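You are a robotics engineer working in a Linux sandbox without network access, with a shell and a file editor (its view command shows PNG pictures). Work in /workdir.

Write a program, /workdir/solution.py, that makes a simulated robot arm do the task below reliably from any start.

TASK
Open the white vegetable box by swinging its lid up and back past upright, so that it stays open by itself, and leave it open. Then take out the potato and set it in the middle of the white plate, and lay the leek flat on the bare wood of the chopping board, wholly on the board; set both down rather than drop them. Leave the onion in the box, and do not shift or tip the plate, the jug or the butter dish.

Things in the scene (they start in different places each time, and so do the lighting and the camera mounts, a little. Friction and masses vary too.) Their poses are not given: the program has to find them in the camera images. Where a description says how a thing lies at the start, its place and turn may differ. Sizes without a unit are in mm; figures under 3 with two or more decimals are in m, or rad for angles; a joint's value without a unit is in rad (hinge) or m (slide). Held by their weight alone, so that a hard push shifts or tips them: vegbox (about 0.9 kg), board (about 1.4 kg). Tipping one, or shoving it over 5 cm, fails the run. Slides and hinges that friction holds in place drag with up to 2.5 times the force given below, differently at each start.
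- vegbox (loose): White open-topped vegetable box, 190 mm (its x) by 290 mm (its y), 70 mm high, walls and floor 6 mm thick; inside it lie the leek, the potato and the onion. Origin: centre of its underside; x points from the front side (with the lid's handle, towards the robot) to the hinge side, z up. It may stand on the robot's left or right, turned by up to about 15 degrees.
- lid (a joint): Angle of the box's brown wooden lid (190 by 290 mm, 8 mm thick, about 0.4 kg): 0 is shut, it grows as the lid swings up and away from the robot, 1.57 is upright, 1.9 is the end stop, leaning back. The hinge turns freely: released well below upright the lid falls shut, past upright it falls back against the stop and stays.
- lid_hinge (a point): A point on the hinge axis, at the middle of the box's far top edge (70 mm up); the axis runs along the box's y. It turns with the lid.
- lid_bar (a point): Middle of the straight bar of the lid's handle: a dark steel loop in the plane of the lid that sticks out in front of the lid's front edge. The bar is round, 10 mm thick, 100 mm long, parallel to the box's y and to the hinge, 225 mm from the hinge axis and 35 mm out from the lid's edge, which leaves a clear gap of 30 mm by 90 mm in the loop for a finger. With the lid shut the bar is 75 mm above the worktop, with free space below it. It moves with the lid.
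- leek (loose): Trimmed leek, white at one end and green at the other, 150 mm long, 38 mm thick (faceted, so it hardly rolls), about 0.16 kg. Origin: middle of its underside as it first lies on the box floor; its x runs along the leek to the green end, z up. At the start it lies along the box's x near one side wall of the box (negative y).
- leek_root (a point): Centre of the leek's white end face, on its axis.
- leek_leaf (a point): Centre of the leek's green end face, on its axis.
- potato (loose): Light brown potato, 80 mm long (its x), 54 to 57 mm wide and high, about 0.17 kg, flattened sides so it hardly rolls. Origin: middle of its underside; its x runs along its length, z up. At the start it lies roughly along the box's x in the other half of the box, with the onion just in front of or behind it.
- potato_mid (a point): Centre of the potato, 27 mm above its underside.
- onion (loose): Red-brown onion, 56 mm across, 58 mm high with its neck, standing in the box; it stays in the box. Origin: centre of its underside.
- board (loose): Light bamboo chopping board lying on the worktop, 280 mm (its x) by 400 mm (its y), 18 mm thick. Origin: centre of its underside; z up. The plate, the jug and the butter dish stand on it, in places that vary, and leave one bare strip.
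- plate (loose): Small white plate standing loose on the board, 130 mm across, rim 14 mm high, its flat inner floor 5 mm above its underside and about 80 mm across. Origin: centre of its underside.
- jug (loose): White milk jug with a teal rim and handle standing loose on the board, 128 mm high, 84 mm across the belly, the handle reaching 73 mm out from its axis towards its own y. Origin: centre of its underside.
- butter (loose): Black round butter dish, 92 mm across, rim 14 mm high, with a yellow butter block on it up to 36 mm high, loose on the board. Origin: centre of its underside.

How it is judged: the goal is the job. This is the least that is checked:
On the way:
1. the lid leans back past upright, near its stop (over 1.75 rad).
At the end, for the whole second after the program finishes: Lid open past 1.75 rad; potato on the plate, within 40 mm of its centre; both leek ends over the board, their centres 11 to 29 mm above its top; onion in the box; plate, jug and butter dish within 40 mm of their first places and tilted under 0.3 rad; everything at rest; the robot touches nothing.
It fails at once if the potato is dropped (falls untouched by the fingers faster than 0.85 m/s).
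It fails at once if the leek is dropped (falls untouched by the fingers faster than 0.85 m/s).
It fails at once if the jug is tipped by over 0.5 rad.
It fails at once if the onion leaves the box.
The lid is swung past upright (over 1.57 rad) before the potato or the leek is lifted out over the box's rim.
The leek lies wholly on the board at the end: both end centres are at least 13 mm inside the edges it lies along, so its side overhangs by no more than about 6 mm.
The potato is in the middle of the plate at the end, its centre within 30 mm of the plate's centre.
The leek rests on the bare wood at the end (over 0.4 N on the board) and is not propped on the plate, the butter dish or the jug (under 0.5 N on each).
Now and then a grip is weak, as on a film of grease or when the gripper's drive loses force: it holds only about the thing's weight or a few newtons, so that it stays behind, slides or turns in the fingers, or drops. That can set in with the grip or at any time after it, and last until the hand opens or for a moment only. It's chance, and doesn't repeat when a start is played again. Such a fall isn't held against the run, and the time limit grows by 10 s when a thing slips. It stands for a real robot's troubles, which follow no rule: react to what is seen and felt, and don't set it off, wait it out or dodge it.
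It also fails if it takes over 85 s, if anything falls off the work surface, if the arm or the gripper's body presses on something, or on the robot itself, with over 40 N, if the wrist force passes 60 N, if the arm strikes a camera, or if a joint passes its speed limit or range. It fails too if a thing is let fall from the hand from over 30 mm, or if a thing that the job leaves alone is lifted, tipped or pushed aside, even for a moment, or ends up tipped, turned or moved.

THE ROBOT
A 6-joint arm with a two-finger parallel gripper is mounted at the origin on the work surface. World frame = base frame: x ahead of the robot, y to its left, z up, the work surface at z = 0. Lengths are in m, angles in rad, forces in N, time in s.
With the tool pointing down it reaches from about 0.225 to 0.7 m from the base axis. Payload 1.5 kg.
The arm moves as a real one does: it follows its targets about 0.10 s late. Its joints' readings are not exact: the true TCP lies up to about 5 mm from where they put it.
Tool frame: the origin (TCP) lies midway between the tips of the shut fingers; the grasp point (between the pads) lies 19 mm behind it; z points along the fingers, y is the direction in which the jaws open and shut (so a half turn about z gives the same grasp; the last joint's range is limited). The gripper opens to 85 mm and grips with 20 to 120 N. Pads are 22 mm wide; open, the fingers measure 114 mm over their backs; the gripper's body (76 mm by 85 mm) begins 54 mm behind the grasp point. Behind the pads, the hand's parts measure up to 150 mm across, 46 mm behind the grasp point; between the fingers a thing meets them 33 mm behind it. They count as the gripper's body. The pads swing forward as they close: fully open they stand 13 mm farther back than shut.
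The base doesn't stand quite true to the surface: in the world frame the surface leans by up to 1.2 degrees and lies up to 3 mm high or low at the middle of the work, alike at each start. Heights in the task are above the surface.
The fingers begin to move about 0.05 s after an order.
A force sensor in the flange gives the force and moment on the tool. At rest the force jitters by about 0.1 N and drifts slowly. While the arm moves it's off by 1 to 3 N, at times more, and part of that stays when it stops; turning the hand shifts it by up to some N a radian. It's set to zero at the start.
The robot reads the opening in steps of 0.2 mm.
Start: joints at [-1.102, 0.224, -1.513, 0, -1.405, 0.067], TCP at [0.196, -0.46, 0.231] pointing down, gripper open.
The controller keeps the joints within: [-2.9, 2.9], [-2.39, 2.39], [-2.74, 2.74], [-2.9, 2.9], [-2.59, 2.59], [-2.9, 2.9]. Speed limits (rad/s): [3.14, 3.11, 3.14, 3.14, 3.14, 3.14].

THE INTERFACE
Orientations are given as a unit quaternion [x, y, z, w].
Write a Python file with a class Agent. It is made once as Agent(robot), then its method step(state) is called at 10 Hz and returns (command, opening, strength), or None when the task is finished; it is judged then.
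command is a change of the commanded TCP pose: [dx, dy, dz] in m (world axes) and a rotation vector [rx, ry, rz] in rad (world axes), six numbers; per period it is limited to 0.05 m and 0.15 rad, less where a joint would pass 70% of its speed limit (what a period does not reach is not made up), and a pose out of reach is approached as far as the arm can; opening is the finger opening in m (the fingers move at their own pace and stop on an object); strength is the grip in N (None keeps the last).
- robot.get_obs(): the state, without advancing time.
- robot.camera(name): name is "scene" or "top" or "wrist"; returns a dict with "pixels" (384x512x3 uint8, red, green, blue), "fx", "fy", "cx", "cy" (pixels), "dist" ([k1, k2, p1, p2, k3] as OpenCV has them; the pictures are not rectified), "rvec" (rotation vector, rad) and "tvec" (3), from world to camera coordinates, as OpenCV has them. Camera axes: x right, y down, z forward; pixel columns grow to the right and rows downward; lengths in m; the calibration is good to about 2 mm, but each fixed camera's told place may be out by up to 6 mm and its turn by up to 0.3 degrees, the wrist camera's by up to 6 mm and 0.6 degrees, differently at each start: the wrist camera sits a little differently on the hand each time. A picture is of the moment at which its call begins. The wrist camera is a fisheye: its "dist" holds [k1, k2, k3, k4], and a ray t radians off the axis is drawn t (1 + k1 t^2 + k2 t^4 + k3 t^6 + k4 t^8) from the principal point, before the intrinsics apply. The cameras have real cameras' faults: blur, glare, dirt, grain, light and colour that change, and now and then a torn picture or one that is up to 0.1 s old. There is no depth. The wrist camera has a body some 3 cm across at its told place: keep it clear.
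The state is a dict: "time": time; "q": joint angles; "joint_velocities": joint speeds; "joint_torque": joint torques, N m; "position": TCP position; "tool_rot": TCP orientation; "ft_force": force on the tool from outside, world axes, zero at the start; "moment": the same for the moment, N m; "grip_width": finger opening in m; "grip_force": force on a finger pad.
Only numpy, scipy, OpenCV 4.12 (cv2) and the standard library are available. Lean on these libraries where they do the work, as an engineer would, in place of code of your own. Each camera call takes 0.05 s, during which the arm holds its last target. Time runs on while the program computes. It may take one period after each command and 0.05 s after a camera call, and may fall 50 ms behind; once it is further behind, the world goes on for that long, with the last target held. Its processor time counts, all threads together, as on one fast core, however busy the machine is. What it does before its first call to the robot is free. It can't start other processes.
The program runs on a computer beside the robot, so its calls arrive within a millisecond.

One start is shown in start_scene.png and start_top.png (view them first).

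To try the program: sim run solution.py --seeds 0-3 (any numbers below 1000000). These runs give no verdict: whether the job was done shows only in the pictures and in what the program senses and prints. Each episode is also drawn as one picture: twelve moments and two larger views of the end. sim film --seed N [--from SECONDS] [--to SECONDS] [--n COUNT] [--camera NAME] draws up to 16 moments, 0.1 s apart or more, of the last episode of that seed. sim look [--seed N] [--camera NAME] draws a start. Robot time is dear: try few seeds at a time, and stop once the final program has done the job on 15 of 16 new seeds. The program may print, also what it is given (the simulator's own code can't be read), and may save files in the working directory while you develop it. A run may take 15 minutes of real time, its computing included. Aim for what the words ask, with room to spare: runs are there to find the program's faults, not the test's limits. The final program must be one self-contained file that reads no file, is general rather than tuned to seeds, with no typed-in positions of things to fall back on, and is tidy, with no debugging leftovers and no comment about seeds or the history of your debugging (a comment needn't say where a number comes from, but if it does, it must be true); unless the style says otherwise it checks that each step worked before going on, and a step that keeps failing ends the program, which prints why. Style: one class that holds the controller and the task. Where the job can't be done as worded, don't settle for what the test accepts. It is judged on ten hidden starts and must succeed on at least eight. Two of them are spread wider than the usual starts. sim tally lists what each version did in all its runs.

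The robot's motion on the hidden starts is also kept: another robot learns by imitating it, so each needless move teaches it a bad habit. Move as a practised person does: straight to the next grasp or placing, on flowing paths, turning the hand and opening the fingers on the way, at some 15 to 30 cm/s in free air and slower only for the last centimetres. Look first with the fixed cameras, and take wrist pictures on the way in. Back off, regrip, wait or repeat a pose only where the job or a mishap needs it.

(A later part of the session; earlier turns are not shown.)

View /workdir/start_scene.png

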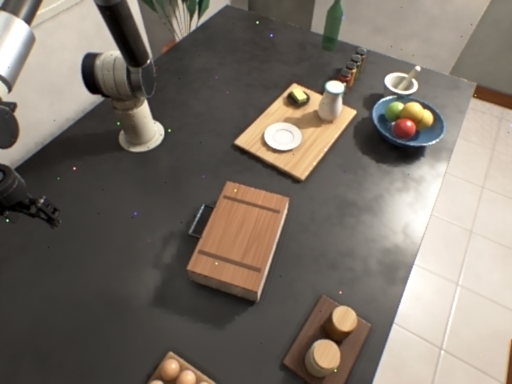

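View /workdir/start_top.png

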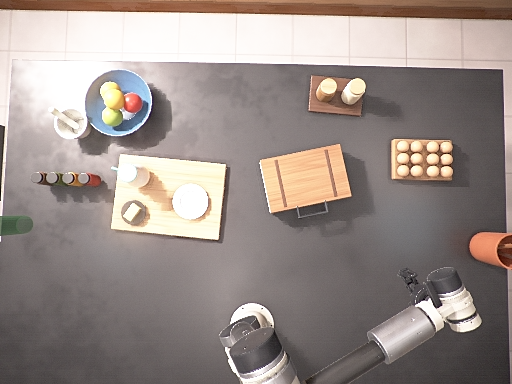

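```bash
cd /workdir; python3 - <<'E'
s=open('solution.py').read()
def rep(a,b):
    global s
    assert s.count(a)==1,a
    s=s.replace(a,b)
def block(a,b,new):
    global s
    i=s.index(a);j=s.index(b,i);s=s[:i]+new+s[j:]
rep("lambda r, g, b: 2 * g - r - b, 0.08, 0.010)","lambda r, g, b: 1.5 * g - r - 0.5 * b, 0.035, 0.010)")
rep('''goal=lambda: self.at_bar(0), look_at=0.075,
                                         look=lambda: self.glance("box", (0.016, 0.016, 0.014, 0.04)))''','''lambda: self.at_bar(0), "box", look_at=(0.075,), must_see=True)''')
rep('''        def look():
            return self.glance(name, (0.014, 0.014, 0.014, 0.15)) or not must_see

''','')
rep("goal=goal, look=look, look_at=0.09, opening=opening))","goal, name, look_at=(0.09,), must_see=must_see, opening=opening))")
rep('''        def look():
            self.glance(anchor, (0.012, 0.012, 0.010, 0))
            return True

''','')
rep('''            yield from self.follow(timed(path[way < way[-1] - 0.003], TOUCH_SPEED), goal=goal, look=look,
                                   look_at=0.075, keep_on=secure)
''','''            yield from self.follow(timed(path[way < way[-1] - 0.003], TOUCH_SPEED), goal, anchor,
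                                   look_at=(0.13, 0.05) if name == "potato" else (0.07,), keep_on=secure)
''')
rep('''    def follow(self, poses, goal=None, look=None, look_at=0.0, opening=None, keep_on=None):
        """Run along timed poses. `look` is called once the way left is under `look_at`, and what
        it changes in `goal()` is blended in. The fingers go to `opening` once under way.
        Stops and returns False on a bump, or when `look()` or `keep_on()` says no."""''','''    def follow(self, poses, goal=None, watch=None, look_at=(), must_see=False, opening=None, keep_on=None):
        """Run along timed poses. The thing to `watch` is looked for as the way left falls below each
        of `look_at`, until it is seen, and what that changes in `goal()` is blended in. The fingers
        go to `opening` once under way. Stops and returns False on a bump, if a thing that must be
        seen is not, or when `keep_on()` says no."""''')
rep('''            if go_on and look and left < look_at and gone > 0.01:
                go_on, look = look(), None
''','''            if go_on and look_at and left < look_at[0] and gone > 0.01:
                seen = self.glance(watch)
                look_at = () if seen else look_at[1:]
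                go_on = seen or look_at or not must_see
''')
rep('''    def glance(self, name, reach):''','''    def glance(self, name):''')
s=s.replace('self.sight(name, self.picture("wrist"), reach)','self.sight(name, self.picture("wrist"))')
rep("def sight(self, name, view, reach):","def sight(self, name, view):")
rep("refine(name, view, before, reach)","refine(name, view, before, DOUBT[name])")
rep('''# Turns worth''','''# How far out each part of a pose may be when the wrist camera comes to check it.
DOUBT = {"box": (0.016, 0.016, 0.014, 0.04), "board": (0.014, 0.014, 0.010, 0), "plate": (0.014, 0.014, 0.010, 0),
         "potato": (0.016, 0.016, 0.012, 0.15), "leek": (0.016, 0.016, 0.012, 0.15)}

# Turns worth''')
rep('''view, (0.012, 0.012, 0.008, 0))
            if self.sight(name, view, (0.022, 0.010, 0.008, 0.12)):
                return
        yield from self.find_again(name)
''','''view)
            if self.sight(name, view):
                return
        if not (yield from self.find_again(name, attempts=1)):
            self.report(f"the {name} was felt to land, but cannot be made out")
''')
block('            if not (yield from self.pick(name','            if self.in_place','''            picked = yield from self.pick(name, must_see=attempt == 0)
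            if picked and (yield from self.place(name)):
                yield from self.confirm(name)
            else:
                self.report(f"the {name} slipped" if picked else f"missed the {name}")
                if not (yield from self.find_again(name, ATTEMPTS)):
                    raise RuntimeError(f"the {name} is nowhere to be seen")
''')
rep("def find_again(self, name):","def find_again(self, name, attempts):")
rep('''        for attempt in range(ATTEMPTS):
            yield from self.go_to_viewpoint(last''','''        for attempt in range(attempts):
            yield from self.go_to_viewpoint(last''')
rep('''                self.things[name] = pose
                return
        raise RuntimeError(f"the {name} is nowhere to be seen")
''','''                self.things[name] = pose
                return True
        self.things[name] = last
        return False
''')
open('solution.py','w').write(s)
E
cat -n solution.py | sed -n '1,480p'
```

```bash
cd /workdir; cat -n solution.py | sed -n '480,$p'
```

```text
     1	"""Open the vegetable box, set the potato on the plate and lay the leek on the board.
     2	
     3	Everything is worked out in the frame of the work surface (z = 0 on the worktop).
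     4	A thing's pose is [x, y, z, yaw], z being the height of its underside.
     5	A hand pose is [x, y, z, heading, tilt, roll]: the hand points down, is rolled about the
     6	vertical, then tilted so that its fingers point towards the heading.
     7	"""
     8	from itertools import product
     9	from types import SimpleNamespace
    10	
    11	import cv2
    12	import numpy as np
    13	from scipy.optimize import least_squares
    14	from scipy.spatial.transform import Rotation
    15	
    16	cv2.setNumThreads(1)
    17	
    18	PERIOD = 0.1
    19	FREE_SPEED, NEAR_SPEED, TOUCH_SPEED = 0.28, 0.035, 0.012
    20	ACCELERATION = 0.6
    21	TURN_RADIUS = 0.20                 # metres of path that one radian of hand turn counts for
    22	GRIP = 22.0
    23	MARGIN = 0.022                     # clearance that the hand and its load try to keep
    24	RELEASE = 0.018                    # how much wider than a thing the fingers open to let it go
    25	ATTEMPTS = 4
    26	
    27	# The worktop in the robot's base frame, measured by touching it with the fingertips.
    28	SURFACE_TURN = Rotation.from_rotvec([-0.0045, 0.0057, 0.0])
    29	SURFACE_ORIGIN = np.array([0.0, 0.0, 0.0069])
    30	SHOULDER, HAND_LENGTH, WRIST_REACH = np.array([0.0, 0.0, 0.255]), 0.308, 0.75
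    31	CAMERA = (0.078, 0.008, -0.142)    # the wrist camera's place in the tool frame
    32	
    33	BOX_HALF, BOX_HEIGHT, WALL = np.array([0.095, 0.145]), 0.070, 0.006
    34	BAR_RADIUS, BAR_RISE, LID_STOP = 0.225, 0.022, 1.9
    35	BOARD_HALF, BOARD_TOP, PLATE_FLOOR = np.array([0.14, 0.20]), 0.018, 0.005
    36	BOARD_THINGS = ("board", "plate", "butter", "jug")
    37	
    38	
    39	# ---------------------------------------------------------------- shapes
    40	
    41	def ring(radius, z, count=24):
    42	    angle = np.arange(count) * 2 * np.pi / count
    43	    return np.c_[radius * np.cos(angle), radius * np.sin(angle), np.full(count, z)]
    44	
    45	
    46	def slab(half, low, high):
    47	    return np.array(list(product((-half[0], half[0]), (-half[1], half[1]), (low, high))))
    48	
    49	
    50	def along(segments, spacing):
    51	    """Evenly spread points on straight segments, and the direction at each."""
    52	    segments = np.asarray(segments, float)
    53	    step = segments[:, 1] - segments[:, 0]
    54	    length = np.linalg.norm(step, axis=1)
    55	    ends = np.cumsum(length)
    56	    at = np.arange(spacing / 2, ends[-1], spacing)
    57	    index = np.searchsorted(ends, at)
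    58	    direction = step[index] / length[index, None]
    59	    return segments[index, 1] - direction * (ends[index] - at)[:, None], direction
    60	
    61	
    62	def silhouette(vertices, eye):
    63	    """The edges that bound a convex body seen from a point, anticlockwise as seen."""
    64	    rays = vertices - eye
    65	    facing = Rotation.align_vectors([0, 0, -1], rays.mean(0))[0].apply(rays)
    66	    flat = facing[:, :2] / np.maximum(-facing[:, 2:], 1e-3)
    67	    hull = vertices[cv2.convexHull(np.float32(flat), returnPoints=False).ravel()]
    68	    return np.stack([hull, np.roll(hull, -1, 0)], 1)
    69	
    70	
    71	def potato_body():
    72	    x = 0.040 * np.sin(np.linspace(-1.4, 1.4, 9))
    73	    girth = 0.028 * (1 - np.abs(x / 0.040) ** 2.6) ** (1 / 2.6)
    74	    return np.vstack([ring(r, at, 12)[:, ::-1] for r, at in zip(girth, x)]) + [0, 0, 0.027]
    75	
    76	
    77	def leek_part(start):
    78	    """The leek from a change in its colour (which shows on its upper side) to its green end."""
    79	    band, end = (ring(0.019, at, 12)[:, ::-1] for at in (start, 0.075))
    80	    return np.vstack([band[band[:, 2] > -0.001], end]) + [0, 0, 0.019]
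    81	
    82	
    83	def appearance(parts, level, tone, faint, spacing):
    84	    """How a thing looks: convex parts within which `tone`, a function of the logarithms of
    85	    red, green and blue, is higher than around them. `level` is the height of its outline seen
    86	    from above, and `faint` the step in tone that counts as half an edge."""
    87	    return SimpleNamespace(parts=parts, level=level, tone=tone, faint=faint, spacing=spacing)
    88	
    89	
    90	LOOKS = {
    91	    "box": appearance([slab(BOX_HALF - 0.0005, 0.071, 0.078)], 0.078,
    92	                      lambda r, g, b: r - b, 0.05, 0.016),
    93	    "board": appearance([slab(BOARD_HALF, 0.006, BOARD_TOP)], BOARD_TOP,
    94	                        lambda r, g, b: 1.3 * r - b, 0.06, 0.024),
    95	    "plate": appearance([ring(0.065, 0.013)], 0.013,
    96	                        lambda r, g, b: 1.3 * b - r, 0.03, 0.012),
    97	    "butter": appearance([ring(0.046, 0.013)], 0.013,
    98	                         lambda r, g, b: b - 1.6 * r, 0.06, 0.010),
    99	    "jug": appearance([ring(0.034, 0.126)], 0.126,
   100	                      lambda r, g, b: g - r, 0.05, 0.008),
   101	    "onion": appearance([np.vstack([ring(0.028, 0.026), ring(0.020, 0.044), ring(0.020, 0.008)])],
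   102	                        0.026, lambda r, g, b: r - g, 0.10, 0.008),
   103	    "potato": appearance([potato_body()], 0.027,
   104	                         lambda r, g, b: g - b - 0.6 * np.abs(r - g - 0.1), 0.06, 0.006),
   105	    "leek": appearance([leek_part(-0.036), leek_part(0.010), leek_part(0.043)], 0.019,
   106	                       lambda r, g, b: 1.5 * g - r - 0.5 * b, 0.035, 0.010),
   107	}
   108	
   109	# How far out each part of a pose may be when the wrist camera comes to check it.
   110	DOUBT = {"box": (0.016, 0.016, 0.014, 0.04), "board": (0.014, 0.014, 0.010, 0), "plate": (0.014, 0.014, 0.010, 0),
   111	         "potato": (0.016, 0.016, 0.012, 0.15), "leek": (0.016, 0.016, 0.012, 0.15)}
   112	
   113	# Turns worth trying for each vegetable.
   114	YAWS = {"onion": np.zeros(1), "potato": np.arange(0, np.pi, np.pi / 12), "leek": np.arange(0, 2 * np.pi, np.pi / 18)}
   115	
   116	# Width between the pads, opening to approach with, and height of the TCP above the underside.
   117	HOLDS = {
   118	    "potato": SimpleNamespace(width=0.055, opening=0.080, height=0.012, slides=(0, -0.008, 0.008),
   119	                              spheres=[(x, 0, 0.027, 0.028) for x in (-0.012, 0.012)]),
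   120	    "leek": SimpleNamespace(width=0.038, opening=0.060, height=0.008, slides=(0, -0.015, 0.015, -0.03, 0.03),
   121	                            spheres=[(x, 0, 0.019, 0.021) for x in np.linspace(-0.06, 0.06, 7)]),
   122	}
   123	
   124	
   125	def finger_edges():
   126	    """Outline of the open fingers in the tool frame, as the wrist camera sees it."""
   127	    right = 1e-3 * np.array([
   128	        [(11.5, 50, -18.7), (11.5, 42.5, -18.7)], [(7, 56.1, -45), (7, 55.6, -22)],
   129	        [(14, 65.8, -113), (14, 71.4, -70)], [(7, 67, -57.4), (7, 60, -57)],
   130	        [(14, 72, -63.3), (14, 65, -62.3)], [(11.5, 42.5, -18), (11.5, 42.5, -48)]])
   131	    left = (right * [1, -1, 1])[:, ::-1]
   132	    left[-1, :, 0] -= 0.022            # of the left pad it is the far edge that shows
   133	    share = np.linspace(0, 1, 7)[:, None, None]
   134	    edges = np.vstack([right, left])
   135	    cuts = edges[:, 0] + share * (edges[:, 1] - edges[:, 0])
   136	    direction = np.diff(cuts, axis=0).reshape(-1, 3)
   137	    return (cuts[:-1].reshape(-1, 3) + direction / 2,
   138	            direction / np.linalg.norm(direction, axis=1, keepdims=True))
   139	
   140	
   141	def hand_spheres(opening):
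   142	    """Spheres (x, y, z, radius in the tool frame) that cover the hand and its camera."""
   143	    half = opening / 2
   144	    side = [(half + 0.005, -0.012, 0.012), (half + 0.005, -0.032, 0.012),
   145	            (half + 0.018, -0.064, 0.016), (0.050, -0.100, 0.020)]
   146	    return np.array([(0, sign * y, z, r) for y, z, r in side for sign in (-1, 1)]
   147	                    + [(0, 0, -0.110, 0.045), (0, 0, -0.170, 0.048), (0, 0, -0.240, 0.050),
   148	                       (*CAMERA, 0.024), (0.050, 0.004, -0.160, 0.026)])
   149	
   150	
   151	# ---------------------------------------------------------------- frames and paths
   152	
   153	def wrap(angle, period=2 * np.pi):
   154	    return (angle + period / 2) % period - period / 2
   155	
   156	
   157	def yaw_matrix(yaw):
   158	    return Rotation.from_euler("z", yaw).as_matrix()
   159	
   160	
   161	def from_frame(pose, points):
   162	    return np.asarray(points) @ yaw_matrix(pose[3]).T + pose[:3]
   163	
   164	
   165	def into_frame(pose, points):
   166	    return (np.asarray(points) - pose[:3]) @ yaw_matrix(pose[3])
   167	
   168	
   169	def hand_turn(hand):
   170	    angles = np.asarray(hand)[..., 3:] * [1, -1, 1]
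   171	    return Rotation.from_euler("ZYZ", angles) * Rotation.from_euler("x", np.pi)
   172	
   173	
   174	def shifted(hand, offset):
   175	    return hand + np.r_[offset, 0, 0, 0]
   176	
   177	
   178	def drawn_back(hand, distance):
   179	    return shifted(hand, hand_turn(hand).apply([0, 0, -distance]))
   180	
   181	
   182	def path_length(path):
   183	    step = np.diff(path, axis=0)
   184	    turn = (hand_turn(path[1:]) * hand_turn(path[:-1]).inv()).magnitude()
   185	    each = np.hypot(np.linalg.norm(step[:, :3], axis=1), TURN_RADIUS * turn)
   186	    return np.r_[0, np.cumsum(each + 1e-9)]
   187	
   188	
   189	def resample(path, given, wanted):
   190	    return np.stack([np.interp(wanted, given, column) for column in path.T], 1)
   191	
   192	
   193	def rounded(waypoints, radius=0.06):
   194	    """A dense path through the waypoints, its corners rounded off."""
   195	    waypoints = np.array(waypoints)
   196	    legs = np.diff(path_length(waypoints))
   197	    room = legs / 2
   198	    room[[0, -1]] = 0.6 * legs[[0, -1]]
   199	    share = np.linspace(0, 1, 9)[:, None]
   200	    pieces = [waypoints[:1]]
   201	    for i in range(1, len(waypoints) - 1):
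   202	        corner = waypoints[i]
   203	        before = corner + (waypoints[i - 1] - corner) * min(radius, room[i - 1]) / legs[i - 1]
   204	        after = corner + (waypoints[i + 1] - corner) * min(radius, room[i]) / legs[i]
   205	        pieces.append((1 - share) ** 2 * before + 2 * share * (1 - share) * corner
   206	                      + share ** 2 * after)
   207	    path = np.vstack(pieces + [waypoints[-1:]])
   208	    length = path_length(path)
   209	    return resample(path, length, np.linspace(0, length[-1], int(length[-1] / 0.003) + 4))
   210	
   211	
   212	def timed(path, end_speed=NEAR_SPEED, creep=0.0, top_speed=FREE_SPEED):
   213	    """One pose per period along a path: slower in bends, easing down to the end speed,
   214	    which is kept over the last `creep` metres."""
   215	    length = path_length(path)
   216	    step = np.diff(length)
   217	    bend = np.linalg.norm(np.gradient(np.gradient(path[:, :3], length, axis=0), length, axis=0), axis=1)
   218	    speed = np.minimum(top_speed, np.sqrt(1.5 * ACCELERATION / (bend + 1e-6)))
   219	    speed = np.minimum(speed, end_speed + 2.8 * np.maximum(length[-1] - creep - length, 0))
   220	    speed[0] = 0.02
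   221	    gain = 2 * ACCELERATION * length
   222	    speed = np.sqrt(np.minimum(np.minimum.accumulate(speed ** 2 - gain) + gain,
   223	                               np.minimum.accumulate((speed ** 2 + gain)[::-1])[::-1] - gain))
   224	    time = np.r_[0, np.cumsum(2 * step / (speed[1:] + speed[:-1]))]
   225	    return resample(path, time, np.linspace(0, time[-1], int(np.ceil(time[-1] / PERIOD)) + 1)[1:])
   226	
   227	
   228	# ---------------------------------------------------------------- pictures
   229	
   230	def project(view, points):
   231	    local = points.reshape(-1, 3) @ view.turn.T + view.shift
   232	    local[:, 2] = np.maximum(local[:, 2], 1e-3)
   233	    model = cv2.fisheye if view.fisheye else cv2
   234	    pixels = model.projectPoints(local[:, None], np.zeros(3), np.zeros(3), view.matrix, view.dist)[0]
   235	    return pixels.reshape(points.shape[:-1] + (2,))
   236	
   237	
   238	def sample(view, pixels, tone):
   239	    """The tone at some pixels, and whether each shows the scene rather than the hand."""
   240	    pixels = np.float32(pixels)
   241	    colour = cv2.remap(view.colour, pixels, None, cv2.INTER_LINEAR, borderMode=cv2.BORDER_REPLICATE)
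   242	    return tone(*cv2.split(colour)), cv2.remap(view.clear, pixels, None, cv2.INTER_NEAREST) > 0
   243	
   244	
   245	def from_above(view, places, border, look):
   246	    """A picture's tone redrawn on a level grid, widened by a border, at the height of an outline."""
   247	    cell = places[1, 0, 0] - places[0, 0, 0]
   248	    extra = int(border / cell) + 2
   249	    size = np.add(places.shape[:2], 2 * extra)
   250	    coarse = 8
   251	    x, y = (places[0, 0, i] + cell * (coarse * np.arange(-1, size[i] // coarse + 2) + (coarse - 1) / 2 - extra)
   252	            for i in range(2))
   253	    pixels = project(view, np.dstack(np.broadcast_arrays(x[:, None], y[None], places[0, 0, 2] + look.level)))
   254	    pixels = cv2.resize(pixels, None, fx=coarse, fy=coarse)[coarse:, coarse:]
   255	    return sample(view, pixels[:size[0], :size[1]], look.tone)
   256	
   257	
   258	def level_grid(centre, reach, cell, height):
   259	    x, y = (centre[i] + np.arange(-r, r + cell / 2, cell) for i, r in enumerate(np.broadcast_to(reach, 2)))
   260	    return np.dstack(np.broadcast_arrays(x[:, None], y[None], height))
   261	
   262	
   263	def best_place(maps, offsets, weights, places, cell, yaws, barred):
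   264	    """Slide and turn a pattern of weighted points over maps, one stack of them per picture."""
   265	    rows, columns = places.shape[:2]
   266	    border = (maps.shape[2] - rows) // 2
   267	    best_pose, best = None, -np.inf
   268	    for yaw in yaws:
   269	        match = np.zeros((len(maps), rows, columns), np.float32)
   270	        cells = np.rint(offsets @ yaw_matrix(yaw)[:2].T / cell).astype(int) + border
   271	        for (i, j), weight in zip(cells, weights(yaw).tolist()):
   272	            for layer, factor in enumerate(weight):
   273	                match += factor * maps[:, layer, i:i + rows, j:j + columns]
   274	        if len(maps) > 1:              # cameras disagree by some millimetres
   275	            match = (match + [cv2.dilate(m, np.ones((3, 3))) for m in match]) / 2
   276	        _, peak, _, (j, i) = cv2.minMaxLoc(match.mean(0) / len(offsets) - np.float32(barred))
   277	        if peak > best:
   278	            best_pose, best = np.r_[places[i, j], yaw], peak
   279	    return best_pose, best
   280	
   281	
   282	def search(name, views, places, yaws, barred=0):
   283	    """Where on a level grid a thing's outline best matches the pictures, and how well (1 at best)."""
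   284	    look = LOOKS[name]
   285	    cell = places[1, 0, 0] - places[0, 0, 0]
   286	    edges = np.vstack([silhouette(part, np.array([0, 0, 10.0])) for part in look.parts])
   287	    points, direction = along(edges * [1, 1, 0], 1.5 * look.spacing)
   288	    inward = np.cross([0, 0, 1], direction)
   289	    maps = []
   290	    for view in views:
   291	        tone, clear = from_above(view, places, np.linalg.norm(points, axis=1).max(), look)
   292	        tone = cv2.GaussianBlur(tone, (0, 0), 1.0)
   293	        slope = np.stack([cv2.Sobel(tone, -1, 0, 1), cv2.Sobel(tone, -1, 1, 0)]) / 4
   294	        maps.append(clear * slope / (np.hypot(*slope) + look.faint))
   295	    return best_place(np.array(maps), points, lambda yaw: inward @ yaw_matrix(yaw)[:2].T,
   296	                      places, cell, yaws, barred)
   297	
   298	
   299	def search_jug(views, places, barred):
   300	    """Find the jug by the thin teal lines of its rim and handle; its yaw points along the handle."""
   301	    look = LOOKS["jug"]
   302	    points = np.vstack([ring(0.031, 0, 20), [(x, 0, 0) for x in np.linspace(0.040, 0.064, 6)]])
   303	    maps = []
   304	    for view in views:
   305	        tone, clear = from_above(view, places, 0.064, look)
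   306	        ridge = cv2.GaussianBlur(tone, (0, 0), 0.8) - cv2.GaussianBlur(tone, (0, 0), 2.2)
   307	        maps.append([clear * ridge / (np.abs(ridge) + 0.03)])
   308	    return best_place(np.array(maps), points, lambda yaw: np.ones((len(points), 1)), places,
   309	                      places[1, 0, 0] - places[0, 0, 0], np.arange(-np.pi, np.pi, np.pi / 12), barred)
   310	
   311	
   312	def align(view, points, direction, pose, reach, tone, faint):
   313	    """Move a pose, by about `reach` at most in each of its four parts, so that edge points given
   314	    in its frame fall on steps in tone. Returns the pose and the share of those in sight that do."""
   315	    reach = np.asarray(reach, float)
   316	    free = np.flatnonzero(reach)
   317	    start = pose
   318	    for coarse in (True, False, False):
   319	        pixels = project(view, from_frame(pose, points))
   320	        tangent = project(view, from_frame(pose, points + 1e-3 * direction)) - pixels
   321	        inward = tangent[:, ::-1] * [1, -1] / (np.linalg.norm(tangent, axis=1, keepdims=True) + 1e-9)
   322	        effect = np.stack([np.sum((project(view, from_frame(pose + 0.1 * move, points)) - pixels) * inward, 1)
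   323	                           for move in np.diag(reach)[free]], 1) / 0.1
   324	        span = min(np.ceil(np.abs(effect).sum(1).max()) + 2, 40) if coarse else 3
   325	        offsets = np.arange(-span - 1, span + 1.25, 0.5)
   326	        values, clear = sample(view, pixels[:, None] + inward[:, None] * offsets[:, None], tone)
   327	        rise = (values[:, 4:] - values[:, :-4]) * (clear[:, 4:] & clear[:, :-4])
   328	        offsets = offsets[2:-2]
   329	        strength = rise / (np.abs(rise) + 2 * faint)
   330	        each = np.arange(len(points))
   331	        if coarse:
   332	            counts = np.clip(np.abs(effect).max(0) / 1.5, 1, 7).astype(int) * 2 + 1
   333	            moves = np.stack(np.meshgrid(*[np.linspace(-1, 1, n) for n in counts]), -1).reshape(-1, len(free))
   334	            index = np.clip(np.rint(2 * (moves @ effect.T + span)).astype(int), 0, len(offsets) - 1)
   335	            move = moves[np.argmax(strength[each, index].mean(1) - 0.02 * np.sum(moves ** 2, 1))]
   336	        else:
   337	            peak = rise.argmax(1)
   338	            around = np.maximum(rise - 0.6 * rise[each, peak, None], 0) * (np.abs(offsets - offsets[peak, None]) < 2)
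   339	            found = around @ offsets / (around.sum(1) + 1e-9)
   340	            weight = np.maximum(strength[each, peak], 0)
   341	            moved = (pose - start)[free] / reach[free]
   342	            move = least_squares(lambda m: np.r_[weight * (effect @ m - found), moved + m], 0 * moved,
   343	                                 lambda m: np.vstack([weight[:, None] * effect, np.eye(len(free))]),
   344	                                 loss="soft_l1", f_scale=0.5, max_nfev=8).x
   345	        pose = pose + move @ np.diag(reach)[free]
   346	    seen = clear.all(1)
   347	    agree = seen & (np.abs(effect @ move - found) < 1.5) & (weight > 0.3)
   348	    return pose, agree.sum() / max(seen.sum(), 0.4 * len(points))
   349	
   350	
   351	def refine(name, view, pose, reach):
   352	    """Fit a thing's silhouette to one picture."""
   353	    look = LOOKS[name]
   354	    eye = into_frame(pose, -view.turn.T @ view.shift)
   355	    edges = np.vstack([silhouette(part, eye) for part in look.parts])
   356	    return align(view, *along(edges, look.spacing), pose, reach, look.tone, look.faint)
   357	
   358	
   359	# ---------------------------------------------------------------- the controller and the task
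   360	
   361	class Agent:
   362	    def __init__(self, robot):
   363	        self.robot = robot
   364	        self.state = None
   365	        self.hand = None               # the commanded hand pose
   366	        self.turn = None               # the commanded orientation
   367	        self.opening = 0.085
   368	        self.forces = []               # the latest force readings
   369	        self.mount = np.zeros(3)       # error in the wrist camera's told place, tool frame
   370	        self.on_hand = None            # the wrist camera, posed in the tool frame
   371	        self.things = {}               # poses by name
   372	        self.lid_open = False
   373	        self.load = np.zeros((0, 4))   # spheres, in the tool frame, that cover what is held
   374	        self.loosened = False          # the grip on the load has been felt to weaken
   375	        self.task = self.run()
   376	
   377	    def step(self, state):
   378	        self.state = state
   379	        self.forces = self.forces[-5:] + [np.asarray(state["ft_force"])]
   380	        try:
   381	            return next(self.task, None)
   382	        except RuntimeError as reason:
   383	            print(f"Stopped at {state['time']:.1f} s: {reason}")
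   384	            return None
   385	
   386	    def report(self, text):
   387	        print(f"{self.state['time']:.1f} s: {text}")
   388	
   389	    # ------------------------------------------------------------ the task
   390	
   391	    def run(self):
   392	        yield from self.survey()
   393	        yield from self.open_lid()
   394	        for name in ("potato", "leek"):
   395	            yield from self.transfer(name)
   396	        yield from self.hold(2)
   397	        self.report("done")
   398	
   399	    def survey(self):
   400	        """Find the box, the board and what stands on it with the fixed cameras."""
   401	        place, self.turn = self.tcp()
   402	        ahead = self.turn.apply([1, 0, 0])
   403	        self.hand = np.r_[place, 0, 0, np.arctan2(ahead[1], ahead[0])]
   404	        self.calibrate_wrist()
   405	        for attempt in range(ATTEMPTS):
   406	            views = [self.picture(camera, frames=1 + attempt) for camera in ("top", "scene")]
   407	            worktop = level_grid((0.52, 0.0), (0.27, 0.54), 0.006, 0.0)
   408	            matches = {}
   409	            for name in ("board", "box"):
   410	                barred = name == "box" and self.inset("board", worktop) > -0.08
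   411	                pose, matches[name] = search(name, views, worktop, np.arange(-0.6, 0.61, 0.04), barred)
   412	                fits = [refine(name, view, pose, (0.01, 0.01, 0, 0.03)) for view in views]
   413	                self.things[name] = np.average([fit for fit, _ in fits], 0, [share + 0.01 for _, share in fits])
   414	            matches.update(self.find_tableware(views))
   415	            missing = [name for name, match in matches.items() if match < (0.15 if name == "jug" else 0.35)]
   416	            if not missing:
   417	                return
   418	            yield from self.hold(1)
   419	        raise RuntimeError(f"cannot make out the {' or the '.join(missing)}")
   420	
   421	    def open_lid(self):
   422	        for _ in range(ATTEMPTS):
   423	            if (yield from self.grip_bar()) and (yield from self.swing_lid()):
   424	                self.lid_open = True
   425	                if (yield from self.find_vegetables()):
   426	                    self.report("the lid is open")
   427	                    return
   428	                self.lid_open = False
   429	            self.report("the lid did not open")
   430	            box, match = search("box", [self.picture("top"), self.picture("scene")],
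   431	                                level_grid(self.things["box"], 0.05, 0.004, 0.0),
   432	                                self.things["box"][3] + np.arange(-0.1, 0.11, 0.02))
   433	            if match < 0.3:
   434	                raise RuntimeError("neither the shut lid nor the vegetables can be seen")
   435	            self.things["box"] = box
   436	        raise RuntimeError("the lid would not open")
   437	
   438	    def at_bar(self, angle, last_tilt=0.55):
   439	        """The hand on the bar at a lid angle. It leans forward as the lid rises, which saves
   440	        reach and puts the rear finger under the bar."""
   441	        box = self.things["box"]
   442	        tilt = np.interp(angle, [0, 0.9, LID_STOP], [0.15, 0.42, last_tilt])
   443	        bar = [BOX_HALF[0] - BAR_RADIUS * np.cos(angle + BAR_RISE), 0,
   444	               BOX_HEIGHT + BAR_RADIUS * np.sin(angle + BAR_RISE)]
   445	        return drawn_back(np.r_[from_frame(box, bar), box[3], tilt, -np.pi / 2], -0.013)
   446	
   447	    def grip_bar(self):
   448	        """Take the handle's bar, the front finger going down through the loop."""
   449	        self.opening = 0.025
   450	        poses = timed(self.plan(self.at_bar(0), (0.09, 0.13, 0.17)), creep=0.012)
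   451	        arrived = yield from self.follow(poses, lambda: self.at_bar(0), "box", look_at=(0.075,), must_see=True)
   452	        if arrived and (yield from self.close_on(0.010, 0.004)):
   453	            return True
   454	        self.opening = 0.025
   455	        yield from self.hold(2)
   456	        return False
   457	
   458	    def swing_lid(self):
   459	        """Lead the lid round to its stop. Once the rear finger carries the bar the jaws are eased,
   460	        so that the bar can turn between them without dragging the box."""
   461	        for last_tilt in (0.55, 0.65, 0.75, 0.85):
   462	            if not self.strain(self.at_bar(LID_STOP, last_tilt)[None])[0]:
   463	                break
   464	        path = np.array([self.at_bar(angle, last_tilt) for angle in np.linspace(0, LID_STOP - 0.03, 120)])
   465	        eased = self.at_bar(0.8)[2]
   466	        for hand in timed(path, end_speed=0.05, top_speed=0.22):
   467	            if hand[2] > eased:
   468	                self.opening = 0.014
   469	            if self.state["grip_width"] < 0.005 or self.push() > 25:
   470	                self.opening = 0.025
   471	                yield from self.hold(4)
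   472	                return False
   473	            yield self.command(hand)
   474	        self.opening = 0.022
   475	        yield from self.hold(1)
   476	        return True
   477	
   478	    def find_vegetables(self):
   479	        """Look into the box. Seeing the vegetables there also shows that the lid stays open."""
   480	        box = self.things["box"]
```

```text
   480	        box = self.things["box"]
   481	        places = level_grid(box, (0.11, 0.14), 0.003, WALL)
   482	        for attempt in range(ATTEMPTS - 1):
   483	            if attempt:
   484	                yield from self.go_to_viewpoint(box, attempt - 1)
   485	            view = self.picture("wrist")
   486	            barred = self.inset("box", places) < 0.022
   487	            found, matches = {}, {}
   488	            for name in ("onion", "potato", "leek"):
   489	                pose, matches[name] = search(name, [view], places, box[3] + YAWS[name], barred)
   490	                found[name] = refine(name, view, pose, (0.006, 0.006, 0, 0.12 * (name != "onion")))[0]
   491	                barred = barred | (np.linalg.norm(places - pose[:3], axis=-1) < 0.04)
   492	            if min(matches.values()) > 0.3:
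   493	                self.things.update(found)
   494	                return True
   495	        return False
   496	
   497	    def transfer(self, name):
   498	        """Bring the potato or the leek to its place, going after it again if it gets away."""
   499	        for attempt in range(ATTEMPTS + 1):
   500	            picked = yield from self.pick(name, must_see=attempt == 0)
   501	            if picked and (yield from self.place(name)):
   502	                yield from self.confirm(name)
   503	            else:
   504	                self.report(f"the {name} slipped" if picked else f"missed the {name}")
   505	                if not (yield from self.find_again(name, ATTEMPTS)):
   506	                    raise RuntimeError(f"the {name} is nowhere to be seen")
   507	            if self.in_place(name):
   508	                self.report(f"the {name} is in place")
   509	                return
   510	        raise RuntimeError(f"the {name} could not be put in its place")
   511	
   512	    def pick(self, name, must_see):
   513	        offset, flip, tilt, opening = self.choose_grasp(name)
   514	
   515	        def goal():
   516	            pose = self.things[name]
   517	            return np.r_[from_frame(pose, offset), pose[3] + flip, tilt, 0]
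   518	
   519	        path = self.plan(goal(), (0.11, 0.14, 0.18), opening, ignore=name)
   520	        cramped = self.clearance(goal()[None], opening, name)[0] < -0.004
   521	        poses = timed(path, 2 * TOUCH_SPEED, 0.06) if cramped else timed(path)
   522	        return ((yield from self.follow(poses, goal, name, look_at=(0.09,), must_see=must_see, opening=opening))
   523	                and (yield from self.close_on(HOLDS[name].width, 0.008)))
   524	
   525	    def place(self, name):
   526	        """Carry what is held to its place, set it down and let go. False if it got away."""
   527	        hold = HOLDS[name]
   528	        grasp, picked = self.hand, self.things.pop(name)
   529	        in_hand = into_frame(grasp, picked[:3]) * [1, 0, 1]
   530	        spheres = np.array(hold.spheres)
   531	        local = self.turn.inv().apply(from_frame(picked, spheres[:, :3]) - grasp[:3])
   532	        self.load = np.c_[local, spheres[:, 3]]
   533	        self.loosened = False
   534	        anchor = "plate" if name == "potato" else "board"
   535	        target = self.choose_plate_pose(in_hand) if name == "potato" else self.choose_leek_pose(in_hand)
   536	        offset = target[:3] - self.things[anchor][:3]
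   537	
   538	        def goal():
   539	            return np.r_[self.things[anchor][:3] + offset, target[3:]]
   540	
   541	        def held():
   542	            return self.state["grip_width"] > hold.width - 0.010
   543	
   544	        def barely_lifted():
   545	            return np.linalg.norm(self.hand[:3] - grasp[:3]) < 0.055
   546	
   547	        def secure():
   548	            self.loosened |= self.state["grip_force"] < 0.5 * GRIP
   549	            return held() and not (self.loosened and barely_lifted())
   550	
   551	        landed = False
   552	        for _ in range(ATTEMPTS):
   553	            path = self.plan(goal(), (0.06, 0.10, 0.14, 0.18), hold.width)
   554	            way = path_length(path)
   555	            yield from self.follow(timed(path[way < way[-1] - 0.003], TOUCH_SPEED), goal, anchor,
   556	                                   look_at=(0.13, 0.05) if name == "potato" else (0.07,), keep_on=secure)
   557	            if not held():
   558	                break
   559	            if np.linalg.norm(self.hand[:2] - goal()[:2]) < 0.012:
   560	                landed = yield from self.touch_down(goal(), held)
   561	                break
   562	            if self.loosened and np.linalg.norm(self.hand[:2] - grasp[:2]) < 0.012:
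   563	                self.report(f"the grip on the {name} is weak; gripping it afresh")
   564	                if not (yield from self.regrip(grasp, hold.width, held)):
   565	                    break
   566	            else:                      # it caught on something, so it hangs lower than thought
   567	                self.load = np.vstack([self.load, self.load + [0, 0, 0.025, 0]])
   568	                yield from self.rise(0.04)
   569	        else:
   570	            raise RuntimeError(f"the {name} cannot be carried to its place")
   571	        self.load = np.zeros((0, 4))
   572	        self.loosened = False
   573	        self.things[name] = np.r_[from_frame(self.hand, in_hand)[:2], self.support(self.hand),
   574	                                  self.hand[3] + np.pi * np.round((picked[3] - grasp[3]) / np.pi)]
   575	        self.opening = hold.width + RELEASE
   576	        yield from self.hold(2)
   577	        return landed
   578	
   579	    def regrip(self, grasp, width, held):
   580	        """Put the load back where it was taken, open the fingers and shut them again."""
   581	        yield from self.touch_down(grasp, held)
   582	        if not held():
   583	            return False
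   584	        self.opening = width + 0.012
   585	        self.loosened = False
   586	        yield from self.hold(1)
   587	        return (yield from self.follow(timed(rounded([self.hand, grasp])))) and (yield from self.close_on(width, 0.008))
   588	
   589	    def touch_down(self, goal, held):
   590	        """Lower the load until it is felt to rest. A load that meets something early has turned
   591	        or slid in the fingers, and is pressed a little to let it settle."""
   592	        free = np.min(self.forces, 0)[2] if self.push() > 5 else np.median(self.forces, 0)[2]
   593	        while held() and self.hand[2] > goal[2] - 0.006:
   594	            early = self.hand[2] > goal[2] + 0.005
   595	            if self.forces[-1][2] - free > (12 if early else 2.5):
   596	                yield self.command(np.r_[self.hand[:2], self.tcp()[0][2], self.hand[3:]])
   597	                return self.hand[2] < goal[2] + 0.015
   598	            yield self.command(shifted(self.hand, [0, 0, -TOUCH_SPEED * PERIOD * (2 if early else 1)]))
   599	        return False
   600	
   601	    def confirm(self, name):
   602	        """See where a thing that was set down now lies. The leek comes last and is too long to
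   603	        be seen from close by, so the hand first lifts clear of it."""
   604	        if name == "leek":
   605	            yield from self.rise(0.11)
   606	        for _ in range(2):
   607	            view = self.picture("wrist")
   608	            self.sight("plate" if name == "potato" else "board", view)
   609	            if self.sight(name, view):
   610	                return
   611	        if not (yield from self.find_again(name, attempts=1)):
   612	            self.report(f"the {name} was felt to land, but cannot be made out")
   613	
   614	    def in_place(self, name):
   615	        pose = self.things[name]
   616	        if name == "potato":
   617	            return np.linalg.norm(pose[:2] - self.things["plate"][:2]) < 0.018
   618	        edge, gap = self.leek_margins(pose[None, :3], pose[3])
   619	        return edge[0] > 0 and gap[0] > 0
   620	
   621	    def find_again(self, name, attempts):
   622	        """Rise, and look for a thing that is no longer where it was thought to be."""
   623	        self.opening = max(self.opening, HOLDS[name].width + 0.014)
   624	        yield from self.hold(2)
   625	        last = self.things.pop(name)
   626	        for attempt in range(attempts):
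   627	            yield from self.go_to_viewpoint(last, attempt)
   628	            view = self.picture("wrist", frames=2)
   629	            places = level_grid(last, 0.18 + 0.06 * attempt, 0.004, 0.01)
   630	            barred = self.distance(places + [0, 0, 0.03]) < 0.008
   631	            pose, match = search(name, [view], places, YAWS[name], barred)
   632	            pose[2] = self.support(pose)
   633	            pose, share = refine(name, view, pose, (0.010, 0.010, 0, 0.15))
   634	            if match > 0.3 and share > 0.55:
   635	                self.things[name] = pose
   636	                return True
   637	        self.things[name] = last
   638	        return False
   639	
   640	    def go_to_viewpoint(self, pose, attempt):
   641	        """Bring the wrist camera over a place; later attempts look from further back and aside."""
   642	        bearing = np.arctan2(pose[1], pose[0])
   643	        back, aside, height = ((0.03, 0, 0.17), (0.13, 0, 0.25), (0.10, 0.12, 0.25), (0.10, -0.12, 0.25))[attempt]
   644	        heading = bearing + np.clip(self.hand[3] - bearing, -0.6, 0.6)
   645	        views = np.array([np.r_[from_frame(np.r_[pose[:2], 0, bearing], [-back - extra, aside, height + rise]),
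   646	                                heading, 0.1, 0] for extra in (0, 0.04, 0.08, 0.12) for rise in (0, 0.04)])
   647	        cost = self.awkwardness(views, self.opening) + 0.05 * np.linalg.norm(views[:, :3] - views[0, :3], axis=1)
   648	        yield from self.follow(timed(self.plan(views[cost.argmin()], (0,)), 0.08))
   649	        yield from self.hold(2)
   650	
   651	    # ------------------------------------------------------------ choosing poses and paths
   652	
   653	    def inset(self, name, points):
   654	        """How far points lie inside the edges of the box or the board."""
   655	        half = BOX_HALF if name == "box" else BOARD_HALF
   656	        return np.min(half - np.abs(into_frame(self.things[name], points)[..., :2]), -1)
   657	
   658	    def support(self, pose):
   659	        """The height of what lies beneath a place."""
   660	        if self.inset("box", pose[:3]) > 0:
   661	            return WALL
   662	        if np.linalg.norm((pose[:3] - self.things["plate"][:3])[:2]) < 0.055:
   663	            return BOARD_TOP + PLATE_FLOOR
   664	        return BOARD_TOP if self.inset("board", pose[:3]) > 0 else 0.0
   665	
   666	    def distance(self, points, ignore=None):
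   667	        """Distance from points to the nearest thing that must not be touched."""
   668	        things = {name: pose for name, pose in self.things.items() if name != ignore}
   669	        posts = [(name, x, radius, top) for name, x, radius, top in (
   670	            ("plate", 0, 0.065, 0.014), ("butter", 0, 0.046, 0.016), ("butter", 0, 0.034, 0.036),
   671	            ("jug", 0, 0.042, 0.128), ("jug", 0.058, 0.018, 0.128), ("onion", 0, 0.028, 0.058),
   672	            ("potato", -0.012, 0.028, 0.055), ("potato", 0.012, 0.028, 0.055),
   673	            *(("leek", x, 0.021, 0.038) for x in (-0.056, -0.028, 0, 0.028, 0.056))) if name in things]
   674	        nearest = np.full(points.shape[:-1], np.inf)
   675	
   676	        def include(*outside):
   677	            beyond = np.sqrt(sum(np.maximum(part, 0) ** 2 for part in outside))
   678	            np.minimum(nearest, beyond + np.minimum(np.max(outside, 0), 0), out=nearest)
   679	
   680	        for name, x, radius, top in posts:
   681	            px, py, pz, yaw = things[name]
   682	            include(np.hypot(points[..., 0] - px - x * np.cos(yaw), points[..., 1] - py - x * np.sin(yaw)) - radius,
   683	                    points[..., 2] - pz - top)
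   684	        x, y, z = np.moveaxis(into_frame(things["box"], points), -1, 0)
   685	        include(np.abs(np.maximum(np.abs(x) - BOX_HALF[0], np.abs(y) - BOX_HALF[1]) + WALL / 2) - WALL / 2,
   686	                z - BOX_HEIGHT)
   687	        angle = LID_STOP if self.lid_open else 0
   688	        x, z = x - BOX_HALF[0], z - BOX_HEIGHT
   689	        out, up = z * np.sin(angle) - x * np.cos(angle), z * np.cos(angle) + x * np.sin(angle)
   690	        for length, half_width in ((2 * BOX_HALF[0], BOX_HALF[1]), (BAR_RADIUS + 0.005, 0.055)):
   691	            include(np.abs(out - length / 2) - length / 2, np.abs(y) - half_width, np.abs(up - 0.005) - 0.005)
   692	        return nearest
   693	
   694	    def clearance(self, hands, opening, ignore=None):
   695	        """For each hand pose, the least gap that the hand and its load leave."""
   696	        spheres = np.vstack([hand_spheres(opening), self.load])
   697	        centres = hands[:, None, :3] + spheres[:, :3] @ hand_turn(hands).as_matrix().transpose(0, 2, 1)
   698	        return np.min(self.distance(centres, ignore) - spheres[:, 3], 1)
   699	
   700	    @staticmethod
   701	    def strain(hands):
   702	        """For each hand pose, how far (as a length) it lies outside the arm's easy range."""
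   703	        wrist = hands[:, :3] - hand_turn(hands).apply([0, 0, HAND_LENGTH]) - SHOULDER
   704	        twist = np.arctan2(wrist[:, 1], wrist[:, 0]) - hands[:, 3] - hands[:, 5]
   705	        return (np.maximum(np.linalg.norm(wrist, axis=1) - WRIST_REACH, 0)
   706	                + np.maximum(0.19 - np.hypot(wrist[:, 0], wrist[:, 1]), 0)
   707	                + 0.3 * np.maximum(np.abs(twist) - 2.4, 0))
   708	
   709	    def awkwardness(self, hands, opening, ignore=None, margin=MARGIN):
   710	        """The cost of going to each pose: lack of room there and just above, and the turn needed."""
   711	        above = shifted(hands, [0, 0, 0.05])
   712	        room = np.minimum(self.clearance(hands, opening, ignore), self.clearance(above, opening, ignore))
   713	        return (np.maximum(margin - room, 0) + 3 * self.strain(above)
   714	                + 0.004 * np.abs(hands[:, 3] - self.hand[3]))
   715	
   716	    def choose_grasp(self, name):
   717	        """The offset from a thing's underside, the half turn, the tilt and the opening that grip it best."""
   718	        hold, pose = HOLDS[name], self.things[name]
   719	        flips = np.pi * (np.round((self.hand[3] - pose[3]) / np.pi) + np.arange(-1, 2))
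   720	        slide, aside, flip, tilt = np.array(list(product(
   721	            hold.slides, (0, -0.006, 0.006), flips, (0.1, 0.2, 0.3, 0.4)))).T
   722	        options = []
   723	        for opening in hold.opening - np.array([0, 0.005, 0.010]):
   724	            # A fingertip that comes down on the board, beside a thing on the worktop, stops above it.
   725	            offsets = np.c_[slide, aside, 0 * slide]
   726	            tips = from_frame(pose, offsets[:, None] + slab((0.013, opening / 2 + 0.016), 0, 0))
< truncated lines 248-250 >
... tilt, 0 * tilt]
   730	            camera = hands[:, :3] + hand_turn(hands).apply(CAMERA)
   731	            cost = (self.awkwardness(hands, opening, name, margin=0.008) + 0.015 * raised
   732	                    + np.maximum(0.045 - self.distance(camera, name), 0) + 0.01 * tilt + 0.3 * np.abs(slide)
   733	                    + 0.4 * (np.abs(aside) + (hold.opening - opening) / 2)
   734	                    + (np.abs(aside) + hold.width / 2 + 0.004 > opening / 2))
   735	            best = cost.argmin()
   736	            options.append((cost[best], offsets[best], flip[best], tilt[best], opening))
   737	        return min(options, key=lambda option: option[0])[1:]
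   738	
   739	    def holding_at(self, centre, heading, in_hand):
   740	        """The hand pose, tilted as now, that brings the held thing's underside to a place."""
   741	        return np.r_[centre - yaw_matrix(heading) @ in_hand, heading, self.hand[4:]]
   742	
   743	    def choose_plate_pose(self, in_hand):
   744	        centre = self.things["plate"][:3] + [0, 0, PLATE_FLOOR]
   745	        hands = np.array([self.holding_at(centre, self.hand[3] + turn, in_hand) for turn in np.arange(-3, 3.01, 0.1)])
   746	        return hands[np.argmin(self.awkwardness(hands, HOLDS["potato"].width + RELEASE, "plate", margin=0.03))]
   747	
   748	    def leek_margins(self, centres, yaw):
   749	        """How far a leek at each centre would lie inside the board's edges, and from the things on it."""
   750	        turn = yaw_matrix(yaw).T
   751	        corners = slab((0.075, 0.019), 0, 0)[::2] @ turn
   752	        axis = np.array([(x, 0, 0.008) for x in np.linspace(-0.06, 0.06, 5)]) @ turn
   753	        return (self.inset("board", centres[:, None] + corners).min(1),
   754	                self.distance(centres[:, None] + axis, "leek").min(1) - 0.021)
   755	
   756	    def choose_leek_pose(self, in_hand):
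   757	        """The place on the board that leaves most room round the leek and the hand."""
   758	        board = self.things["board"]
   759	        centres = from_frame(board, level_grid((0, 0), BOARD_HALF - 0.028, 0.007, BOARD_TOP).reshape(-1, 3))
   760	        hands, gaps = [], []
   761	        for yaw in board[3] + np.arange(-np.pi / 2, np.pi / 2, np.pi / 16):
   762	            gap = np.minimum(*self.leek_margins(centres, yaw))
   763	            for i, flip in product(np.argsort(-gap)[:10], (-np.pi, 0, np.pi)):
   764	                hands.append(self.holding_at(centres[i], yaw + flip, in_hand))
   765	                gaps.append(gap[i])
   766	        hands, gaps = np.array(hands), np.array(gaps)
   767	        cost = self.awkwardness(hands, HOLDS["leek"].width + RELEASE, margin=0.018)
   768	        best = np.argmin(cost - np.minimum(gaps, 0.02) - 0.5 * np.minimum(gaps, 0.035))
   769	        if gaps[best] < 0.002:
   770	            raise RuntimeError("there is no bare place on the board for the leek")
   771	        return hands[best]
   772	
   773	    def plan(self, goal, approaches, opening=None, ignore=None):
   774	        """The shortest of a few rounded paths that leaves along the fingers or straight up,
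   775	        comes down onto the goal and keeps clear of things on the way."""
   776	        start = self.hand
   777	        opening = self.opening if opening is None else opening
   778	        at_bar = start[5] != 0 and start[2] > 0.2 and self.lid_open
   779	        if at_bar:
   780	            exits = [[drawn_back(start, 0.045)]]
   781	        else:
   782	            exits = [[shifted(start, [0, 0, height - start[2]])]
   783	                     for height in (0.09, 0.125, 0.16, 0.20) if height > start[2] + 0.02]
   784	            if start[2] > 0.085:
   785	                exits.append([])
   786	        routes = []
   787	        for leave, approach, detour in product(exits, approaches, (0, 0.07, 0.14)):
   788	            above = drawn_back(goal, approach) if goal[5] else shifted(goal, [0, 0, approach])
   789	            middle = ((leave[0] if leave else start) + above) / 2
   790	            middle[:2] *= 1 - detour / np.linalg.norm(middle[:2])
   791	            route = np.array([start, *leave, *([middle] if detour else []), above, goal])
   792	            route = route[np.r_[True, np.diff(path_length(route)) > 1e-4]]
   793	            routes.append((path_length(route)[-1], route))
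   794	        best_path, best = None, np.inf
   795	        for length, route in sorted(routes, key=lambda entry: entry[0]):
   796	            if length > best:
   797	                break
   798	            path = rounded(route)
   799	            probes = path[::4]
   800	            # Near its ends a path cannot be asked for more room than the ends themselves have.
   801	            room = self.clearance(np.vstack([probes, goal]), opening, ignore)
   802	            wanted = np.minimum(MARGIN, np.minimum(
   803	                min(room[0], MARGIN) + 0.2 * np.linalg.norm(probes[:, :2] - start[:2], axis=1),
   804	                min(room[-1], MARGIN) + 0.2 * np.linalg.norm(probes[:, :2] - goal[:2], axis=1)))
   805	            cost = length + 10 * np.sum(np.maximum(wanted - room[:-1], 0) + self.strain(probes))
   806	            if cost < best:
   807	                best_path, best = path, cost
   808	        return best_path
   809	
   810	    # ------------------------------------------------------------ moving
   811	
   812	    def command(self, hand):
   813	        turn = hand_turn(hand)
   814	        change = np.r_[SURFACE_TURN.apply(hand[:3] - self.hand[:3]),
   815	                       SURFACE_TURN.apply((turn * self.turn.inv()).as_rotvec())]
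   816	        self.hand, self.turn = hand, turn
   817	        return change, self.opening, GRIP
   818	
   819	    def hold(self, periods):
   820	        for _ in range(periods):
   821	            yield self.command(self.hand)
   822	
   823	    def rise(self, height):
   824	        yield from self.follow(timed(rounded([self.hand, shifted(self.hand, [0, 0, height])]), 0.08))
   825	
   826	    def push(self):
   827	        """The sudden part of the force on the tool; the sensor's bias wanders too much for more."""
   828	        return np.linalg.norm(self.forces[-1] - np.median(self.forces, 0))
   829	
   830	    def follow(self, poses, goal=None, watch=None, look_at=(), must_see=False, opening=None, keep_on=None):
   831	        """Run along timed poses. The thing to `watch` is looked for as the way left falls below each
   832	        of `look_at`, until it is seen, and what that changes in `goal()` is blended in. The fingers
   833	        go to `opening` once under way. Stops and returns False on a bump, if a thing that must be
   834	        seen is not, or when `keep_on()` says no."""
   835	        poses = np.vstack([self.hand, poses])
   836	        way, ticks = path_length(poses), np.arange(len(poses))
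   837	        planned = goal() if goal else None
   838	        correction, last, tick = np.zeros(6), np.zeros(6), 0.0
   839	        while tick < ticks[-1]:
   840	            gone = np.interp(tick, ticks, way)
   841	            left = way[-1] - gone
   842	            if gone < 0.025:           # what pressed on the hand before it set off is no bump
   843	                self.forces = self.forces[-1:]
   844	            if self.push() > (10 if left > 0.06 else 6):
   845	                self.report("bumped into something")
   846	                yield self.command(self.hand - 1.3 * last)
   847	                return False
   848	            go_on = keep_on is None or keep_on()
   849	            if go_on and look_at and left < look_at[0] and gone > 0.01:
   850	                seen = self.glance(watch)
   851	                look_at = () if seen else look_at[1:]
   852	                go_on = seen or look_at or not must_see
   853	            if not go_on:
   854	                for share in (0.5, 0.15):
   855	                    yield self.command(self.hand + share * last)
   856	                return False
   857	            if opening is not None and gone > 0.05:
   858	                self.opening = opening
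   859	            if goal:
   860	                correction += 0.45 * (goal() - planned - correction)
   861	            tick += 1
   862	            if self.loosened:          # the load may have slid down, and would land early
   863	                tick = min(tick, np.interp(gone + PERIOD * (0.022 + 4 * max(left - 0.025, 0)), way, ticks))
   864	            hand = resample(poses, ticks, [tick])[0] + correction
   865	            last = hand - self.hand
   866	            yield self.command(hand)
   867	        return True
   868	
   869	    def close_on(self, width, tolerance):
   870	        """Shut the fingers; tell whether they then grip something of the right width."""
   871	        self.opening = 0.0
   872	        for _ in range(8):
   873	            before = self.state["grip_width"]
   874	            yield from self.hold(1)
   875	            if abs(self.state["grip_width"] - before) < 0.002 and self.state["grip_force"] > 0.5 * GRIP:
   876	                break
   877	        return abs(self.state["grip_width"] - width) < tolerance and self.state["grip_force"] > 0.5 * GRIP
   878	
   879	    # ------------------------------------------------------------ sensing
   880	
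   881	    def tcp(self):
   882	        """The measured place and turn of the tool."""
   883	        back = SURFACE_TURN.inv()
   884	        return (back.apply(self.state["position"] - SURFACE_ORIGIN),
   885	                back * Rotation.from_quat(self.state["tool_rot"]))
   886	
   887	    def picture(self, camera, frames=1):
   888	        """Take a picture: white-balanced log colours, the camera's pose, and a mask of the hand."""
   889	        shots = [self.robot.camera(camera) for _ in range(frames)]
   890	        shot = shots[0]
   891	        pixels = cv2.GaussianBlur(np.mean([s["pixels"] for s in shots], 0, dtype=np.float32), (0, 0), 0.7)
   892	        colour = cv2.log(pixels + 0.12 * float(pixels[::8, ::8].mean()) + 2)
   893	        middle = colour[60:320:4, 100:410:4].reshape(-1, 3)
   894	        colour -= np.median(middle - middle.mean(1, keepdims=True), axis=0)
   895	        turn = cv2.Rodrigues(np.asarray(shot["rvec"], float))[0]
   896	        view = SimpleNamespace(
   897	            colour=colour, clear=np.ones(colour.shape[:2], np.uint8), fisheye=camera == "wrist",
   898	            matrix=np.array([[shot["fx"], 0, shot["cx"]], [0, shot["fy"], shot["cy"]], [0, 0, 1]]),
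   899	            dist=np.asarray(shot["dist"], float), turn=turn @ SURFACE_TURN.as_matrix(),
   900	            shift=shot["tvec"] + turn @ SURFACE_ORIGIN)
   901	        if view.fisheye and self.on_hand is not None:
   902	            view.shift = view.shift - self.on_hand.turn @ self.mount
   903	            self.mask_hand(view)
   904	        return view
   905	
   906	    def mask_hand(self, view):
   907	        half = self.state["grip_width"] / 2
   908	        side = np.array([(-0.020, max(half - 0.020, 0), -0.040), (-0.011, max(half - 0.003, 0), -0.028),
   909	                         (0.012, max(half - 0.003, 0), -0.002), (0.012, half + 0.016, -0.002),
   910	                         (0.015, half + 0.036, -0.048), (0.015, 0.078, -0.112)])
   911	        outlines = [np.vstack([side, (side * [1, -1, 1])[::-1]])]
   912	        outlines += [sphere[:3] + ring(sphere[3] + 0.004, 0, 12) for sphere in self.load]
   913	        outlines = [np.int32(project(self.on_hand, outline - self.mount)) for outline in outlines]
   914	        for outline in outlines:
   915	            cv2.fillPoly(view.clear, [outline], 0)
   916	        view.clear[outlines[0][:, 1].max() - 15:] = 0
   917	
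   918	    def calibrate_wrist(self):
   919	        """Find how the wrist camera sits on the hand from where it sees the open fingers."""
   920	        place, turn = self.tcp()
   921	        for attempt in range(ATTEMPTS):
   922	            view = self.picture("wrist", frames=1 + attempt)
   923	            view.shift = view.shift + view.turn @ place
   924	            view.turn = view.turn @ turn.as_matrix()
   925	            pose, share = align(view, *finger_edges(), np.zeros(4), (0.008, 0.008, 0.007, 0),
   926	                                lambda r, g, b: -(r + g + b) / 3, 0.08)
   927	            if share > 0.6:
   928	                self.mount = -pose[:3]
   929	                break
   930	        self.on_hand = view
   931	
   932	    def sight(self, name, view):
   933	        """Update a thing's pose from a wrist picture, if it fits. Its height is known, so a misfit
   934	        in height (a late picture of a moving hand) is taken out along the fingers."""
   935	        before = self.things[name]
   936	        pose, share = refine(name, view, before, DOUBT[name])
   937	        if share < 0.55:
   938	            return False
   939	        fingers = self.turn.apply([0, 0, 1])
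   940	        pose[:3] -= fingers * (pose[2] - before[2]) / fingers[2]
   941	        if name in BOARD_THINGS:       # the fixed cameras' error is much the same for all of these
   942	            for other in BOARD_THINGS:
   943	                self.things[other] = self.things[other] + (pose - before) * [1, 1, 0, 0]
   944	        else:
   945	            self.things[name] = pose
   946	        return True
   947	
   948	    def glance(self, name):
   949	        """Sight a thing on the move. A misfit or a jump may be the picture's fault, so it gets a second one."""
   950	        before = self.things[name]
   951	        seen = self.sight(name, self.picture("wrist"))
   952	        if not seen or np.linalg.norm(self.things[name][:2] - before[:2]) > 0.005:
   953	            seen |= self.sight(name, self.picture("wrist"))
   954	        return seen
   955	
   956	    def find_tableware(self, views):
   957	        """Find the plate, the butter dish and the jug on the board; return how well each matched."""
   958	        places = level_grid(self.things["board"], (0.16, 0.21), 0.003, BOARD_TOP)
   959	        inset = self.inset("board", places)
   960	        room = np.full(places.shape[:2], np.inf)
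   961	        matches = {}
   962	        for name, radius in (("plate", 0.065), ("butter", 0.046), ("jug", 0.042)):
   963	            barred = (inset < 0.5 * radius) | (room < radius - 0.01)
   964	            self.things[name], matches[name] = (search_jug(views, places, barred) if name == "jug"
   965	                                                else search(name, views, places, [0], barred))
   966	            room = np.minimum(room, np.linalg.norm(places - self.things[name][:3], axis=-1) - radius)
   967	        # Only from above does the handle show in its true direction.
   968	        self.things["jug"][3] = search_jug(views[:1], level_grid(self.things["jug"], 0.009, 0.003, BOARD_TOP), 0)[0][3]
   969	        return matches
```

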